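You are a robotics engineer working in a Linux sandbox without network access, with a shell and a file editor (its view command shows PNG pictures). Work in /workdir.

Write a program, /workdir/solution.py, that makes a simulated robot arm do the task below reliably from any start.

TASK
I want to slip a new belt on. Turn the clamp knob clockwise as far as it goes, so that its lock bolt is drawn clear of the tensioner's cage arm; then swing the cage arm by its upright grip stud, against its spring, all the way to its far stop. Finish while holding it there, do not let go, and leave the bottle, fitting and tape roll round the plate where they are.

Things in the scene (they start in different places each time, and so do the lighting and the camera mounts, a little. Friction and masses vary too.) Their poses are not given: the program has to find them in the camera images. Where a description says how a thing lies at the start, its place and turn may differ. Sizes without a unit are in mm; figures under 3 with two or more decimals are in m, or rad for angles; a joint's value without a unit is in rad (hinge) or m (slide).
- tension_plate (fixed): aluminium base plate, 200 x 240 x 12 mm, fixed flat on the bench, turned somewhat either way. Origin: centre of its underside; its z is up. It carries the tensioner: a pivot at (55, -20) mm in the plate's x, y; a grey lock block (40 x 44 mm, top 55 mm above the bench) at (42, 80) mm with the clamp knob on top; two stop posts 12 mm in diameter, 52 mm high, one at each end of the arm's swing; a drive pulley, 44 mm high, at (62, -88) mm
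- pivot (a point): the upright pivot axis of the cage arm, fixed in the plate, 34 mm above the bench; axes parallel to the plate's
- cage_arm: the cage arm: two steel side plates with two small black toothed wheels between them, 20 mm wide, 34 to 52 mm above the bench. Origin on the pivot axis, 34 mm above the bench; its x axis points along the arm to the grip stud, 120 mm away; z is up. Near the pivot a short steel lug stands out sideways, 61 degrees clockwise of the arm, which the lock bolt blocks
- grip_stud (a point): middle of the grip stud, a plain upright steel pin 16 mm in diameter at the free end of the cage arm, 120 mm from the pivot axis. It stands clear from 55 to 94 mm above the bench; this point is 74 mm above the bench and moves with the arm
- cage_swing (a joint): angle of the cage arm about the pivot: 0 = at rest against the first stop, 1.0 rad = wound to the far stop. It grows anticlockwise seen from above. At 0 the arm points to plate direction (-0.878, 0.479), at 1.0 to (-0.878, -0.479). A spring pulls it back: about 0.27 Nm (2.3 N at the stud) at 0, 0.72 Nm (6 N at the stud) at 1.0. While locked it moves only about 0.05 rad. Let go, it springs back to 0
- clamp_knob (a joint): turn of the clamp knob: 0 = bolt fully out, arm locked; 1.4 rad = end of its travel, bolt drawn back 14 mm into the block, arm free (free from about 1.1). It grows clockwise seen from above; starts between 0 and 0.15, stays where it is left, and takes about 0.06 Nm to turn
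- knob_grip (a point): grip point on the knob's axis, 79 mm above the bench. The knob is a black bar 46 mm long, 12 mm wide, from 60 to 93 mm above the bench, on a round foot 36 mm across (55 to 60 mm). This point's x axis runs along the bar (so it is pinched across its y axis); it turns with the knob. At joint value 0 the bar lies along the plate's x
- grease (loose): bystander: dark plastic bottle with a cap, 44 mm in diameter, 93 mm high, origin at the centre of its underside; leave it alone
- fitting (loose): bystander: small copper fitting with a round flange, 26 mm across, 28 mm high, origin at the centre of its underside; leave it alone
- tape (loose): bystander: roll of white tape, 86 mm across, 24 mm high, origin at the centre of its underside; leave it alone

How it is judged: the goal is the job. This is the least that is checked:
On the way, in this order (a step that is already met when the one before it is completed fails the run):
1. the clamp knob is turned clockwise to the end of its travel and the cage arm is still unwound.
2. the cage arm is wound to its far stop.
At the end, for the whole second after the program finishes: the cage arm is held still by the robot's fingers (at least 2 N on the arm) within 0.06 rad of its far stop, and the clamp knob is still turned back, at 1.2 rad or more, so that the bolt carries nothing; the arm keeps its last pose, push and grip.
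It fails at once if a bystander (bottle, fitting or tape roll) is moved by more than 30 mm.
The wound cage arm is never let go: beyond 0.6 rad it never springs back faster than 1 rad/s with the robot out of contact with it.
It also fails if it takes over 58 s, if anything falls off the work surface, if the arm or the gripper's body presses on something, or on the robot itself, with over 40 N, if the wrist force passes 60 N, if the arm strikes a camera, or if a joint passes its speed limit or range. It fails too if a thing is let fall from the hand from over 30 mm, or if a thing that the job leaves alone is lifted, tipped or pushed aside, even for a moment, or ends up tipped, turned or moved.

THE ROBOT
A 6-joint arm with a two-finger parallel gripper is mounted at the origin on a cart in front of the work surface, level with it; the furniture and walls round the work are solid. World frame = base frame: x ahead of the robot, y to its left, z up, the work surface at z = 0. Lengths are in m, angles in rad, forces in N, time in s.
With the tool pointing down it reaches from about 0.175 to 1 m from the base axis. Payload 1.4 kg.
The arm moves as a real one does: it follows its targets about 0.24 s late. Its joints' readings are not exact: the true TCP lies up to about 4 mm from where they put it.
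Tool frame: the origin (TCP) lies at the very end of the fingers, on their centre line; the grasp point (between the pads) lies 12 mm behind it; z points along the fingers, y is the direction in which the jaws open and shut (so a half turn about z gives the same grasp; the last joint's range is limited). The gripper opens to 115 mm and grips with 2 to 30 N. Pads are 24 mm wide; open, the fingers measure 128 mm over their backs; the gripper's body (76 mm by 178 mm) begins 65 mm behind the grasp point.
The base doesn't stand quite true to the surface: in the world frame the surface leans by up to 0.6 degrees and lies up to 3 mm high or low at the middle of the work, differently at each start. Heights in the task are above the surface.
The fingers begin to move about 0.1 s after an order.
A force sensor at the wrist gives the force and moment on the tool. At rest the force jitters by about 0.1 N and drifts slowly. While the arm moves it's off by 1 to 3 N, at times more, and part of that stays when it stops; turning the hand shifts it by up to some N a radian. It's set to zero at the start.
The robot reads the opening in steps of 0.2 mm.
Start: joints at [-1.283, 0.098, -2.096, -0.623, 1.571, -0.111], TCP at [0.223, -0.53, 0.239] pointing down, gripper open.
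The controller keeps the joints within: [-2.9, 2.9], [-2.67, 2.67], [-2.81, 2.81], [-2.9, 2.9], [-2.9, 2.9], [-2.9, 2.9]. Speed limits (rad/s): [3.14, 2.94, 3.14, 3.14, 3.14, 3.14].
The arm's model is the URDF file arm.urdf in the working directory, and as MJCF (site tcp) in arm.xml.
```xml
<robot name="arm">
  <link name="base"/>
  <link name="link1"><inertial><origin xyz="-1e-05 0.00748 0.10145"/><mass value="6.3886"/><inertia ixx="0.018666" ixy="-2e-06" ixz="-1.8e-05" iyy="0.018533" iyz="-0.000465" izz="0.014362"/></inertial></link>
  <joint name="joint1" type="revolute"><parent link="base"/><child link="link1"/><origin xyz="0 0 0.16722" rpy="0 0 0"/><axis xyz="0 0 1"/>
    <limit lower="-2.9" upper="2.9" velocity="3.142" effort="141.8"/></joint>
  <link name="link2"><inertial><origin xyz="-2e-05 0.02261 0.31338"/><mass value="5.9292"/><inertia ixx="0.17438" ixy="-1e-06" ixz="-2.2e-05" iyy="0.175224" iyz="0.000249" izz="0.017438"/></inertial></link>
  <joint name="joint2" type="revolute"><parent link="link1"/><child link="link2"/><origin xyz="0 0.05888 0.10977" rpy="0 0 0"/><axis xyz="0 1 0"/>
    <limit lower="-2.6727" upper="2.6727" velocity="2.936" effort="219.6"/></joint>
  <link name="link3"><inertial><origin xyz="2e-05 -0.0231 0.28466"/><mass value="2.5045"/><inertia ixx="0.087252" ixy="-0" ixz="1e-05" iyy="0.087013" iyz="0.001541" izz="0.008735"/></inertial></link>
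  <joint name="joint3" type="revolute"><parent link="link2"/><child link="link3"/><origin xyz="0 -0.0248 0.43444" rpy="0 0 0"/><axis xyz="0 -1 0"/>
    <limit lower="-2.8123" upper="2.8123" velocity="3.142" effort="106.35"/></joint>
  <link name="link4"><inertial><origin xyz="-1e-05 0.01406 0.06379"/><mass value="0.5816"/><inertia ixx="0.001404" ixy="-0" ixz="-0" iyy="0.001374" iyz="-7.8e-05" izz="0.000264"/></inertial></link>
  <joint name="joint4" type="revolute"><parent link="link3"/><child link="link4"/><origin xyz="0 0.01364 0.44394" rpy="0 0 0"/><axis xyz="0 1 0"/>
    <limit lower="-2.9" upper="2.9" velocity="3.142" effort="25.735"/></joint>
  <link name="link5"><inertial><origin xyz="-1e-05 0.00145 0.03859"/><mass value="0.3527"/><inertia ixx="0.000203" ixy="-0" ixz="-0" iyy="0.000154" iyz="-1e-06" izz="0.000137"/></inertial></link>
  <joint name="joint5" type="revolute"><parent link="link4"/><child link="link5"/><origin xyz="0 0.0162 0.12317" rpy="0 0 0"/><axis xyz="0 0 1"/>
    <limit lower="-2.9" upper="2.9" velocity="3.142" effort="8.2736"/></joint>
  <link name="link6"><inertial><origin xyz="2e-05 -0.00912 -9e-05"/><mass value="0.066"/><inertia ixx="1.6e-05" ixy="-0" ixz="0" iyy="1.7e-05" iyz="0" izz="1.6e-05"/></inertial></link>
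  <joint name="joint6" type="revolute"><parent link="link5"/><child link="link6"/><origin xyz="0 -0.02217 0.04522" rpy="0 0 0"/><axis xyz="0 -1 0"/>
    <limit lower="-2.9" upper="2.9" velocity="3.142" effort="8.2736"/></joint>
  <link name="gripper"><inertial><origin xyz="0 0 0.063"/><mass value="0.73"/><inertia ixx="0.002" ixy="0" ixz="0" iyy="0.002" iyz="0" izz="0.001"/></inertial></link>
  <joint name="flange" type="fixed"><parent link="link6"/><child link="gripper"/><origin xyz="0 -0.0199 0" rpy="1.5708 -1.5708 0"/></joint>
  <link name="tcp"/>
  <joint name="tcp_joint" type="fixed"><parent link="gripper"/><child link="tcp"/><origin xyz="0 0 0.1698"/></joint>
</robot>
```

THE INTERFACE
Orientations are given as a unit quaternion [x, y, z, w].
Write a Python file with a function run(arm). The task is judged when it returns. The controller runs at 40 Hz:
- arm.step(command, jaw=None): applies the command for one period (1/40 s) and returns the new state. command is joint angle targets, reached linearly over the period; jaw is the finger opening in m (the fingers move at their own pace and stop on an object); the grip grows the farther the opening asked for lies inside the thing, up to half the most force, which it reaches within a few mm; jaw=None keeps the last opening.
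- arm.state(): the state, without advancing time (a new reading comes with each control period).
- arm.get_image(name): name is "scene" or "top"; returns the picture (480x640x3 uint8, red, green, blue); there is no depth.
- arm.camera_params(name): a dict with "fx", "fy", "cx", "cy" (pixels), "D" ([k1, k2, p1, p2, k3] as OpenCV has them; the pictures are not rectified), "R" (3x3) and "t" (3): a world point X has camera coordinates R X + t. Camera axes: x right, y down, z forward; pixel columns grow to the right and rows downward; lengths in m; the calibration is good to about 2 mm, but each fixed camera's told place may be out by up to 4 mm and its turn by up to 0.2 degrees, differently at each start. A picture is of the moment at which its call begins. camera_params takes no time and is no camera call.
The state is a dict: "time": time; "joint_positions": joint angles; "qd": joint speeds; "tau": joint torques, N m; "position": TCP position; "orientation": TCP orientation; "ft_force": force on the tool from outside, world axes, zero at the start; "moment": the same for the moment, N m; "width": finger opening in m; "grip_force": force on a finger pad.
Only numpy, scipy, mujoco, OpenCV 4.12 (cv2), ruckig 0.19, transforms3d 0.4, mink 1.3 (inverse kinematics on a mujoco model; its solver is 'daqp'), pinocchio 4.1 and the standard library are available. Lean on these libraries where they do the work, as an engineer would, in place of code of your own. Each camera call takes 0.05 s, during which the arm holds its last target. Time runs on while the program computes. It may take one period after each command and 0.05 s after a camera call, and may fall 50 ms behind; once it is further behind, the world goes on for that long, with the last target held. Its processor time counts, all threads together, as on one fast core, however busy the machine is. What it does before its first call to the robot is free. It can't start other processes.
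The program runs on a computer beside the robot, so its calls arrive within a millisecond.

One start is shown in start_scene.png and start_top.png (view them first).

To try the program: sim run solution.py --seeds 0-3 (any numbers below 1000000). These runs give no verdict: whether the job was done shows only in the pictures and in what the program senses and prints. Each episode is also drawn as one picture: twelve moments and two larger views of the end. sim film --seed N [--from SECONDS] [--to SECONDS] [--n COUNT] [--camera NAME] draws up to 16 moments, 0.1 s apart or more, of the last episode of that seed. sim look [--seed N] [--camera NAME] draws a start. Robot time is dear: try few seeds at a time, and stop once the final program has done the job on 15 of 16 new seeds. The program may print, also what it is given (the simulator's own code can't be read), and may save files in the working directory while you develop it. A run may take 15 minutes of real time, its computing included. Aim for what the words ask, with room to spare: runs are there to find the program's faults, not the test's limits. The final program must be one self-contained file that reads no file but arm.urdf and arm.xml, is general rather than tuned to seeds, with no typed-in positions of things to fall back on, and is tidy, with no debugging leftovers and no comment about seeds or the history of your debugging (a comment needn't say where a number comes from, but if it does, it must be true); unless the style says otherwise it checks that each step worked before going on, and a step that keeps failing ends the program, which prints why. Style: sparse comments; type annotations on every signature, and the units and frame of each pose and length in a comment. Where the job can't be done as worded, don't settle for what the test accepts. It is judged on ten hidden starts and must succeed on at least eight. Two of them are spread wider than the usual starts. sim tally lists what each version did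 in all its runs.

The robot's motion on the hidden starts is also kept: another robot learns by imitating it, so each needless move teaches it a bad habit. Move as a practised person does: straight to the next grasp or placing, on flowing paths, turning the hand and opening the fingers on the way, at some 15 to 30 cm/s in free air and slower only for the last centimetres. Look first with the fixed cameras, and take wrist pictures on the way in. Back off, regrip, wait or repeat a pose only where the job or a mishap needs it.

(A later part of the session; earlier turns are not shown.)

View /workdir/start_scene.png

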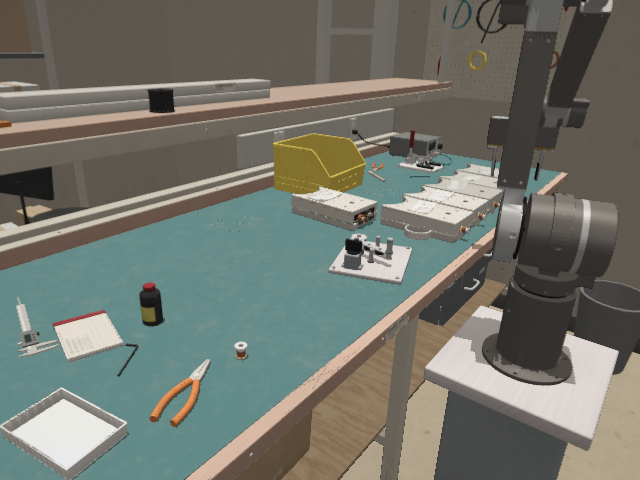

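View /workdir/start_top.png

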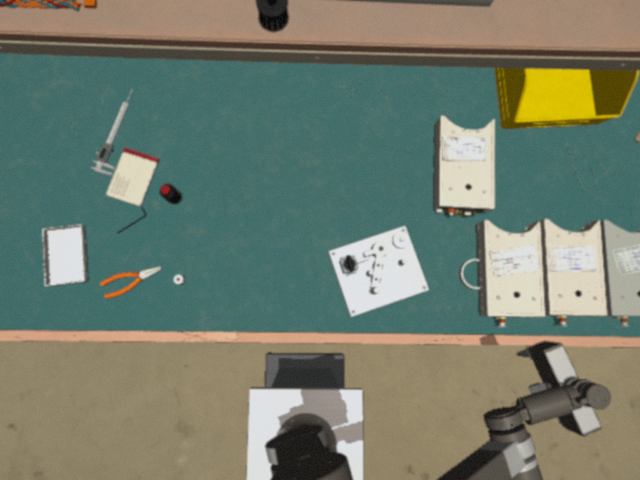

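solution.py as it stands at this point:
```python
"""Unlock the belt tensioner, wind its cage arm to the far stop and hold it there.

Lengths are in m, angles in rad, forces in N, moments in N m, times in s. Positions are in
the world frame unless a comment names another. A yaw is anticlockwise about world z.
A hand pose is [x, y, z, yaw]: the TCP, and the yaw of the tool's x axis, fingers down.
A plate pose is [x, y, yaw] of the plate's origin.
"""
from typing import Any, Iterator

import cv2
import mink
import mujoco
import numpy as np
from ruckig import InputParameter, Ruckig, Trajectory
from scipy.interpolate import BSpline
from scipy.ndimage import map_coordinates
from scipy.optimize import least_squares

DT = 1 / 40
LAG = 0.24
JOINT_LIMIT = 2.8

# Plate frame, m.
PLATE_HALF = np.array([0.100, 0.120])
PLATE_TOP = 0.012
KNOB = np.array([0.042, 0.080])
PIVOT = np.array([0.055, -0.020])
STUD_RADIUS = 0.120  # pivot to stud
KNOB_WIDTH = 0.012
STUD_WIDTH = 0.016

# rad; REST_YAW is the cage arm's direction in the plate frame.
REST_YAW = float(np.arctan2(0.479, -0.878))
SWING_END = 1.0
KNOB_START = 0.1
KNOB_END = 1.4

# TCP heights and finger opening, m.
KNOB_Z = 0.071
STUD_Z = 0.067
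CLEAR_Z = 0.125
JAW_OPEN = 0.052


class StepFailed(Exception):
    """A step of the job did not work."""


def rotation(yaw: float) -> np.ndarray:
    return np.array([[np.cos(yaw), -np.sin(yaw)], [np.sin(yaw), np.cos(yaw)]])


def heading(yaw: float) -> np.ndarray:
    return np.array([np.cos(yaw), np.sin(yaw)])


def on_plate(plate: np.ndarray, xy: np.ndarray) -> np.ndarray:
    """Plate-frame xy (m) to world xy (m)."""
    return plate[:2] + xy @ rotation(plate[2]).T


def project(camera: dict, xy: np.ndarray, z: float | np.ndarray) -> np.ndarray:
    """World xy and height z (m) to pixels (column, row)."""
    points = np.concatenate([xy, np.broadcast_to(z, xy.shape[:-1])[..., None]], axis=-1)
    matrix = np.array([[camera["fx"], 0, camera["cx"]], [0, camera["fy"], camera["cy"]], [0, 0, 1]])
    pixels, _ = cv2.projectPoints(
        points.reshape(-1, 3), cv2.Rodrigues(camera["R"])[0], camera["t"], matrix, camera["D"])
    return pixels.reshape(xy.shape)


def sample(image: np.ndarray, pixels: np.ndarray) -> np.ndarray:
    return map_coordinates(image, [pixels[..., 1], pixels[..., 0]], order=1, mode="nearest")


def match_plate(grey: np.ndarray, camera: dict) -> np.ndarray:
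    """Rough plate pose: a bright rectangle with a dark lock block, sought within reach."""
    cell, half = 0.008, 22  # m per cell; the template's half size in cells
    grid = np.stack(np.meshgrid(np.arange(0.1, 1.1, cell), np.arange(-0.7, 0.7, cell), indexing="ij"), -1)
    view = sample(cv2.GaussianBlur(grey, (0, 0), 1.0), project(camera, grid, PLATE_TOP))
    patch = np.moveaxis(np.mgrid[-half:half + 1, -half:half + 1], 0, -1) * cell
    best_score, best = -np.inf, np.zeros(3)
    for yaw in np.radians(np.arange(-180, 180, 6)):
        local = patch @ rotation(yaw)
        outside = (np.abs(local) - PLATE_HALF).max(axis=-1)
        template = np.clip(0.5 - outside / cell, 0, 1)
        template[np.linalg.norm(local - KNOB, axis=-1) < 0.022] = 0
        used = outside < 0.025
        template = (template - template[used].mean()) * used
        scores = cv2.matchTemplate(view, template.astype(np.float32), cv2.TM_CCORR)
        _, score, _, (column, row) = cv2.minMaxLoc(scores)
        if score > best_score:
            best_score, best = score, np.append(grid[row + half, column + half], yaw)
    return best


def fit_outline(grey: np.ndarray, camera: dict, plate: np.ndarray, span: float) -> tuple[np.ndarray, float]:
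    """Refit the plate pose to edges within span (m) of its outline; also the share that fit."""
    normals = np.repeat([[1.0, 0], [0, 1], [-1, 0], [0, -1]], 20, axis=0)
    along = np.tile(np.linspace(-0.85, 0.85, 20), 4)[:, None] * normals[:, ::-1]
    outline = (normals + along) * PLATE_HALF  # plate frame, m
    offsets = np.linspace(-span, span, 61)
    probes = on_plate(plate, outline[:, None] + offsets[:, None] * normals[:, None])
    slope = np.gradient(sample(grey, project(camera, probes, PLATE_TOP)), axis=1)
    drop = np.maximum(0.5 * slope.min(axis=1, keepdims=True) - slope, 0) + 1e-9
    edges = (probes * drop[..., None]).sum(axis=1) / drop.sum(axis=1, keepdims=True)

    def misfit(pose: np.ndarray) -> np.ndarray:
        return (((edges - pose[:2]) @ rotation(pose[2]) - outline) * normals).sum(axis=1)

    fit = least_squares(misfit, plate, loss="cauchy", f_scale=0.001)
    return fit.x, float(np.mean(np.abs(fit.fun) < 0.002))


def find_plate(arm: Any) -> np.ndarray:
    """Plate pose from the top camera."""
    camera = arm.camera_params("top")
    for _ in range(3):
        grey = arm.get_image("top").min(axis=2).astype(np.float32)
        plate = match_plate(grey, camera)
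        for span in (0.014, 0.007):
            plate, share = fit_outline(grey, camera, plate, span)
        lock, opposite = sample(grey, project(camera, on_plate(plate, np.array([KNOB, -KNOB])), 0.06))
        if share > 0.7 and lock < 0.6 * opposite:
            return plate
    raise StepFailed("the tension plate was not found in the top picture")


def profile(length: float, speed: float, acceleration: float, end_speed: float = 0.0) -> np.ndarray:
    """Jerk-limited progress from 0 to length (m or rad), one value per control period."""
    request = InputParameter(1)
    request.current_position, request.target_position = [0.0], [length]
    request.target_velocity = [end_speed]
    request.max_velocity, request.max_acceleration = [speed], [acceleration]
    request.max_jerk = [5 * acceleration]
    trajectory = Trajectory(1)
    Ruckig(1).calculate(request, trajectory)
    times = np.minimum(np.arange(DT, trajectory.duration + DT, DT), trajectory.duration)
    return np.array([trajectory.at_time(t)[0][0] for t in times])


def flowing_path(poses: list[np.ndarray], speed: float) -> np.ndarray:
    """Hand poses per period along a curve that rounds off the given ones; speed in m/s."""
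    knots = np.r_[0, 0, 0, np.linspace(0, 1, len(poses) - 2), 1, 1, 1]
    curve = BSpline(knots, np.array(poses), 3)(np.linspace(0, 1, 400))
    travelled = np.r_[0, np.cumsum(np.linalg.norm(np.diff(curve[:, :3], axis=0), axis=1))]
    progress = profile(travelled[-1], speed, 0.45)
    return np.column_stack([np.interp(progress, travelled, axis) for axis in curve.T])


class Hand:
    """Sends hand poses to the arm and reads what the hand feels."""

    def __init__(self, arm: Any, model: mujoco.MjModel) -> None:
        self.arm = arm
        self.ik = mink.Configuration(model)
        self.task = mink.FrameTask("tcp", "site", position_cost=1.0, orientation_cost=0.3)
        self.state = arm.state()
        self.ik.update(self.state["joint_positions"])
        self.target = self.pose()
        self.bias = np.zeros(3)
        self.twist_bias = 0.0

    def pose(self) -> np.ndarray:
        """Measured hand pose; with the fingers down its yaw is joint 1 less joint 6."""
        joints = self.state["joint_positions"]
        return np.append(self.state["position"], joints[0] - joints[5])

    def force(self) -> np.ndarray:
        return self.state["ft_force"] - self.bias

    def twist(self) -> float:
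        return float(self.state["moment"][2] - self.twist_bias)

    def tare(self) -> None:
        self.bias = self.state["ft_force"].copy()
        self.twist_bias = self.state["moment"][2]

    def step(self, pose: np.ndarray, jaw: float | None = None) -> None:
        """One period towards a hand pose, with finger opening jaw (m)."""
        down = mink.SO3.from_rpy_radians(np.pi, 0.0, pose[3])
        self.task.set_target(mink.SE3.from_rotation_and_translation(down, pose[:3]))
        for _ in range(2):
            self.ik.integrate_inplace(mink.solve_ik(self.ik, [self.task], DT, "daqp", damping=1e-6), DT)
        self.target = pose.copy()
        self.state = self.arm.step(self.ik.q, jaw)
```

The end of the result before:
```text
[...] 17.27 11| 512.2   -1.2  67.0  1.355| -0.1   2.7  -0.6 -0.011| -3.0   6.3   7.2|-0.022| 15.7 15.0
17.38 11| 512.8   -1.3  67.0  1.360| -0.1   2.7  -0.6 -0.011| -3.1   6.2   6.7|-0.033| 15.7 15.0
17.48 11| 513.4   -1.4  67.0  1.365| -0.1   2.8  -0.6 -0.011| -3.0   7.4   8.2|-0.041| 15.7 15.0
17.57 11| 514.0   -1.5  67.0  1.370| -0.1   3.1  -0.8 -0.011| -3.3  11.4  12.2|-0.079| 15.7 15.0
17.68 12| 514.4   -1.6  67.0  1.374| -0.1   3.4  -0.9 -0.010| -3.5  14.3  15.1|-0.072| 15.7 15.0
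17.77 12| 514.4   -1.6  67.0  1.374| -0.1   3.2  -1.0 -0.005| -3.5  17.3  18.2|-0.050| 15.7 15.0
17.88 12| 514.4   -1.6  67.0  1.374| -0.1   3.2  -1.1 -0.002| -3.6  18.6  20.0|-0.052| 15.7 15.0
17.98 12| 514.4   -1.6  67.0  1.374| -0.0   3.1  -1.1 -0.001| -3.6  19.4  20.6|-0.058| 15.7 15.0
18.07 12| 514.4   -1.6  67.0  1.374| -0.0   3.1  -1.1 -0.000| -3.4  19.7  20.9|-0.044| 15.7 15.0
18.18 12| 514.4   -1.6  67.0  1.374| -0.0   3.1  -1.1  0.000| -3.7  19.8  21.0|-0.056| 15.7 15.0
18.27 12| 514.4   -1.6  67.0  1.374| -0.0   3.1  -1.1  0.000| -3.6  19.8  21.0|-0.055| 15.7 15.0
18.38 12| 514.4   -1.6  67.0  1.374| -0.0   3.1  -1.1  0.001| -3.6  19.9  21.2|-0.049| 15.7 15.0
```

```bash
cd /workdir; python - <<'E'
s=open('solution.py').read()
s=s.replace("from typing import Any, Iterator","from itertools import chain\nfrom typing import Any, Callable")
a=s.index("# Plate frame, m."); b=s.index("class StepFailed")
s=s[:a]+'''# Plate frame, m.
PLATE_HALF = np.array([0.100, 0.120])
PLATE_TOP = 0.012
KNOB = np.array([0.042, 0.080])
PIVOT = np.array([0.055, -0.020])
ARM_LENGTH = 0.120  # pivot to stud
KNOB_WIDTH = 0.012
STUD_WIDTH = 0.016

# rad; REST_YAW is the cage arm's direction in the plate frame.
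REST_YAW = float(np.arctan2(0.479, -0.878))
SWING_END = 1.0
KNOB_START = 0.075
KNOB_END = 1.4

# TCP heights and finger opening, m.
KNOB_Z = 0.071
STUD_Z = 0.067
CLEAR_Z = 0.130
TRAVEL_Z = 0.190
JAW_OPEN = 0.048


'''+s[b:]
s=s.replace("LAG = 0.24\nJOINT_LIMIT = 2.8","LAG = 0.24\nWRIST_LIMIT = 2.7")
a=s.index("class Hand:")
s=s[:a]+'''def at_height(pose: np.ndarray, z: float) -> np.ndarray:
    """The hand pose with its TCP at height z (m)."""
    return np.array([pose[0], pose[1], z, pose[3]])


class Hand:
    """Sends hand poses to the arm and reads what the hand feels."""

    def __init__(self, arm: Any, model: mujoco.MjModel) -> None:
        self.arm = arm
        self.state = arm.state()
        self.ik = mink.Configuration(model, self.state["joint_positions"])
        self.task = mink.FrameTask("tcp", "site", position_cost=1.0, orientation_cost=0.3)
        self.target = self.pose()
        self.force_bias = np.zeros(3)
        self.twist_bias = 0.0

    def pose(self) -> np.ndarray:
        """Measured hand pose; with the fingers down its yaw is joint 1 less joint 6."""
        joints = self.state["joint_positions"]
        return np.append(self.state["position"], joints[0] - joints[5])

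    def force(self) -> np.ndarray:
        return self.state["ft_force"] - self.force_bias

    def twist(self) -> float:
        return float(self.state["moment"][2] - self.twist_bias)

    def tare(self) -> None:
        self.force_bias = self.state["ft_force"].copy()
        self.twist_bias = self.state["moment"][2]

    def holds(self, width: float) -> bool:
        """Whether the pads press on something of this width (m)."""
        return self.state["grip_force"] > 8 and abs(self.state["width"] - width) < 0.003

    def step(self, pose: np.ndarray, jaw: float | None = None) -> None:
        """One period towards a hand pose, with finger opening jaw (m)."""
        down = mink.SO3.from_rpy_radians(np.pi, 0.0, pose[3])
        self.task.set_target(mink.SE3.from_rotation_and_translation(down, pose[:3]))
        for _ in range(2):
            self.ik.integrate_inplace(mink.solve_ik(self.ik, [self.task], DT, "daqp", damping=1e-6), DT)
        self.target = pose.copy()
        self.state = self.arm.step(self.ik.q, jaw)

    def give_way(self, yaw: float, jaw: float | None = None) -> None:
        """One period at this yaw, moving the target to where a side load has pushed the hand."""
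        pose = np.append(self.target[:3], yaw)
        if np.linalg.norm(self.force()[:2]) > 2:
            pose[:2] += 0.3 * (self.pose()[:2] - pose[:2])
        self.step(pose, jaw)

    def reach(self, goal: np.ndarray, jaw: float) -> None:
        """Come down on a hand pose from above, the fingers opened to jaw (m)."""
        start = self.target
        if start[2] > CLEAR_Z:
            middle = at_height((start + goal) / 2, max(start[2], TRAVEL_Z))
            poses, speed = [start, middle, at_height(goal, TRAVEL_Z), at_height(goal, CLEAR_Z), goal], 0.28
        else:
            poses = [start, at_height(start, CLEAR_Z - 0.025), at_height(start, CLEAR_Z),
                     at_height(goal, CLEAR_Z), at_height(goal, CLEAR_Z - 0.025), goal]
            yaws = np.interp([0, 0, 0.2, 0.8, 1, 1], [0, 1], [start[3], goal[3]])
            poses, speed = [np.append(pose[:3], yaw) for pose, yaw in zip(poses, yaws)], 0.18
        for pose in chain(flowing_path(poses, speed), [goal] * 4):
            self.step(pose, jaw)
            if np.linalg.norm(self.force()) > 15:
                self.step(at_height(self.pose(), self.pose()[2] + 0.005))
                raise StepFailed("the fingers met something on the way in")

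    def pinch(self, width: float, name: str) -> None:
        """Close on a fixed thing of this width (m), letting it centre the hand."""
        self.tare()
        jaw = self.state["width"]
        for _ in range(round(3 / DT)):
            jaw = max(jaw - (0.08 if jaw > width + 0.018 else 0.035) * DT, 0.0)
            self.give_way(self.target[3], jaw if jaw > width - 0.002 else 0.0)
            if self.holds(width):
                return
        raise StepFailed(f"no grip on the {name}: the fingers stand {self.state['width'] * 1000:.0f} mm apart")

    def release(self) -> None:
        """Open the fingers until the pads are clear."""
        for _ in range(round(0.5 / DT)):
            self.step(self.target, JAW_OPEN)
            if self.state["width"] > 0.022:
                return


class Tensioner:
    """The steps of the job, with what is known so far of the plate and its knob."""

    def __init__(self, hand: Hand, plate: np.ndarray) -> None:
        self.hand = hand
        self.plate = plate
        self.knob_turn = KNOB_START
        self.grasp_yaw = self.choose_grasp_yaw()

    def choose_grasp_yaw(self) -> float:
        """Hand yaw along the plate's x: the nearest that keeps joint 6 in range all through."""
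        x, y = on_plate(self.plate, KNOB)
        sweep = np.array([-KNOB_END, REST_YAW - np.pi + SWING_END])
        yaws = [yaw for yaw in self.plate[2] + np.pi * np.arange(-2, 3)
                if np.abs(np.arctan2(y, x) - yaw - sweep).max() < WRIST_LIMIT]
        return min(yaws, key=lambda yaw: abs(yaw - self.hand.target[3]))

    def stud_pose(self, swing: float) -> np.ndarray:
        """Hand pose on the stud at a cage arm angle, the pads facing the way it swings."""
        xy = on_plate(self.plate, PIVOT + ARM_LENGTH * heading(REST_YAW + swing))
        return np.array([*xy, STUD_Z, self.grasp_yaw + REST_YAW - np.pi + swing])

    def swing(self) -> float:
        """Cage arm angle, from the measured TCP."""
        pivot = on_plate(self.plate, PIVOT)
        along, across = (self.hand.pose()[:2] - pivot) @ rotation(self.plate[2] + REST_YAW)
        return float(np.arctan2(across, along))

    def resistance(self) -> float:
        """Force of the stud against the swing."""
        return float(-self.hand.force()[:2] @ heading(self.plate[2] + REST_YAW + self.swing() + np.pi / 2))

    def correct_plate(self, poses: np.ndarray) -> None:
        """Shift the plate to fit hand poses on the knob, whose axis lies midway between the pads."""
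        across = heading(poses[:, 3] + np.pi / 2).T
        misses = ((poses[:, :2] - on_plate(self.plate, KNOB)) * across).sum(axis=1)
        self.plate[:2] += np.linalg.lstsq(across, misses, rcond=0.1)[0]

    def unlock(self, jaw: float) -> None:
        """Turn the knob until its stop is felt; jaw is the opening (m) on the way in."""
        hand, first = self.hand, self.knob_turn
        hand.reach(np.array([*on_plate(self.plate, KNOB), KNOB_Z, self.grasp_yaw - first]), jaw)
        hand.pinch(KNOB_WIDTH, "knob")
        turns = first + profile(max(KNOB_END - first, 0.02), 1.2, 2.5, end_speed=0.15)
        poses = []
        for turn in chain(turns, np.arange(turns[-1], KNOB_END + 0.2, 0.15 * DT)):
            hand.give_way(self.grasp_yaw - turn, 0.0)
            poses.append(hand.pose())
            self.knob_turn = self.grasp_yaw - poses[-1][3]
            if hand.twist() > (0.2 if self.knob_turn > KNOB_END - 0.07 else 0.5):
                break
        else:
            raise StepFailed("the knob's stop was not felt")
        if self.knob_turn < KNOB_END - 0.07 or not hand.holds(KNOB_WIDTH):
            raise StepFailed(f"the knob stuck or slipped at {self.knob_turn:.2f} rad")
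        self.correct_plate(np.array(poses))
        hand.release()

    def take_stud(self, jaw: float) -> None:
        """Grip the stud of the resting arm; jaw is the opening (m) on the way in."""
        self.hand.reach(self.stud_pose(0.0), jaw)
        self.hand.pinch(STUD_WIDTH, "stud")

    def wind(self) -> None:
        """Swing the gripped arm until its far stop is felt, and stay pressed lightly against it."""
        hand, creep = self.hand, 0.05
        offset = hand.target - self.stud_pose(0.0)
        swings = profile(SWING_END - 0.01, 0.9, 1.5, end_speed=creep)
        spring = []
        for swing in chain(swings, np.arange(swings[-1], SWING_END + 0.15, creep * DT)):
            hand.step(self.stud_pose(swing) + offset * max(1 - 4 * swing, 0), 0.0)
            if not hand.holds(STUD_WIDTH):
                raise StepFailed(f"the grip on the stud was lost at {self.swing():.2f} rad")
            if self.swing() > SWING_END - 0.05:
                if self.resistance() > np.median(spring[-8:]) + 3:
                    break
            elif self.resistance() > 20:
                hand.step(self.stud_pose(self.swing()))
                raise StepFailed(f"the cage arm is blocked at {self.swing():.2f} rad")
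            else:
                spring.append(self.resistance())
        else:
            raise StepFailed("the cage arm's far stop was not felt")
        hold = self.stud_pose(swing - 0.75 * LAG * creep)
        for _ in range(round(0.4 / DT)):
            hand.step(hold)
        if not hand.holds(STUD_WIDTH) or self.resistance() < np.median(spring[-8:]) + 1:
            raise StepFailed("the cage arm does not stay pressed against its far stop")


def attempt(hand: Hand, step: Callable[[float], None]) -> None:
    """Run a grasping step; after a mishap let go and try once more, the fingers wider apart."""
    try:
        step(JAW_OPEN)
    except StepFailed as failure:
        print(f"Trying again: {failure}.")
        hand.release()
        step(JAW_OPEN + 0.02)


def run(arm: Any) -> None:
    hand = Hand(arm, mujoco.MjModel.from_xml_path("arm.xml"))
    try:
        tensioner = Tensioner(hand, find_plate(arm))
        attempt(hand, tensioner.unlock)
        attempt(hand, tensioner.take_stud)
        tensioner.wind()
    except StepFailed as failure:
        print(f"Stopped: {failure}.")
        return
    print(f"Knob at its stop ({tensioner.knob_turn:.2f} rad); cage arm held at its far stop "
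          f"({tensioner.swing():.2f} rad, {tensioner.resistance():.1f} N).")
'''
open('solution.py','w').write(s)
E
cat > tail.py <<'E'

import pickle,inspect
_run=run; _step=Hand.step; _cp=Tensioner.correct_plate; LOG=[]; INFO={}
def step(self,p,jaw=None):
    _step(self,p,jaw); s=self.state
    import sys
    n=sys._getframe(1).f_code.co_name
    if n=='give_way': n=sys._getframe(2).f_code.co_name
    LOG.append(np.r_[s['time'],['reach','pinch','unlock','release','wind','run'].index(n),p,self.pose(),s['ft_force'],s['moment'],s['width'],s['grip_force']]); INFO['h']=self
Hand.step=step
def cp(self,poses):
    a=self.plate.copy(); _cp(self,poses); INFO['p']=a; print('plate',a.round(3),'corr mm',((self.plate-a)*1e3).round(1)[:2])
Tensioner.correct_plate=cp
def run(arm):
    _run(arm); h=INFO['h']
    for _ in range(40): h.step(h.target)
    L=np.array(LOG); seg=np.split(L,np.nonzero(np.diff(L[:,1]))[0]+1)
    print(' | '.join(f"{int(s[0,1])}: {len(s)/40:.2f}s {np.linalg.norm(s[:,10:13],axis=1).max():.0f}N" for s in seg))
    name=f"data/l{int(INFO['p'][0]*1e4)}.pkl"; print(name)
    pickle.dump((INFO['p'],L),open(name,'wb'))
E
cat solution.py tail.py > dbg.py; sim run dbg.py --seeds 1-4
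```

```text
seed 1: ran (15.02 s)
  peaks (forces smoothed over 0.04 s; joint_speed as a share of its limit): {'wrist_N': 27.11, 'joint_speed': 0.51}
  printed:
    plate [0.481 0.09  0.843] corr mm [ 4.  -2.4]
    Knob at its stop (1.40 rad); cage arm held at its far stop (1.01 rad, 10.9 N).
    0: 3.85s 3N | 1: 0.80s 24N | 2: 2.02s 28N | 3: 0.23s 4N | 0: 1.77s 3N | 1: 0.85s 3N | 4: 3.15s 16N | 5: 1.00s 16N
    data/l4808.pkl
seed 2: ran (15.17 s)
  peaks (forces smoothed over 0.04 s; joint_speed as a share of its limit): {'wrist_N': 27.15, 'joint_speed': 0.44}
  printed:
    plate [ 0.524  0.041 -0.004] corr mm [-1.2 -0.3]
    Knob at its stop (1.41 rad); cage arm held at its far stop (1.01 rad, 10.0 N).
    0: 3.85s 2N | 1: 0.88s 5N | 2: 2.05s 28N | 3: 0.23s 22N | 0: 1.77s 2N | 1: 0.85s 1N | 4: 3.20s 17N | 5: 1.00s 10N
    data/l5242.pkl
seed 3: ran (14.87 s)
  peaks (forces smoothed over 0.04 s; joint_speed as a share of its limit): {'wrist_N': 16.16, 'joint_speed': 0.45}
  printed:
    plate [ 0.619 -0.119 -0.118] corr mm [1.9 4.6]
    Knob at its stop (1.41 rad); cage arm held at its far stop (1.01 rad, 10.5 N).
    0: 3.58s 2N | 1: 0.90s 13N | 2: 2.05s 8N | 3: 0.23s 9N | 0: 1.77s 2N | 1: 0.85s 1N | 4: 3.15s 18N | 5: 1.00s 13N
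    data/l6191.pkl
seed 4: ran (15.12 s)
  peaks (forces smoothed over 0.04 s; joint_speed as a share of its limit): {'wrist_N': 23.9, 'joint_speed': 0.41}
  printed:
    plate [ 0.561 -0.008 -0.425] corr mm [6.5 1.4]
    Knob at its stop (1.40 rad); cage arm held at its far stop (1.01 rad, 10.2 N).
    0: 3.75s 2N | 1: 0.82s 22N | 2: 2.02s 25N | 3: 0.23s 4N | 0: 1.80s 2N | 1: 0.85s 1N | 4: 3.30s 19N | 5: 1.00s 11N
    data/l5608.pkl
seed 1 drawn, picture: /workdir/pics/film_19_1.png
seed 2 drawn, picture: /workdir/pics/film_19_2.png
seed 3 drawn, picture: /workdir/pics/film_19_3.png
seed 4 drawn, picture: /workdir/pics/film_19_4.png
4 run
```

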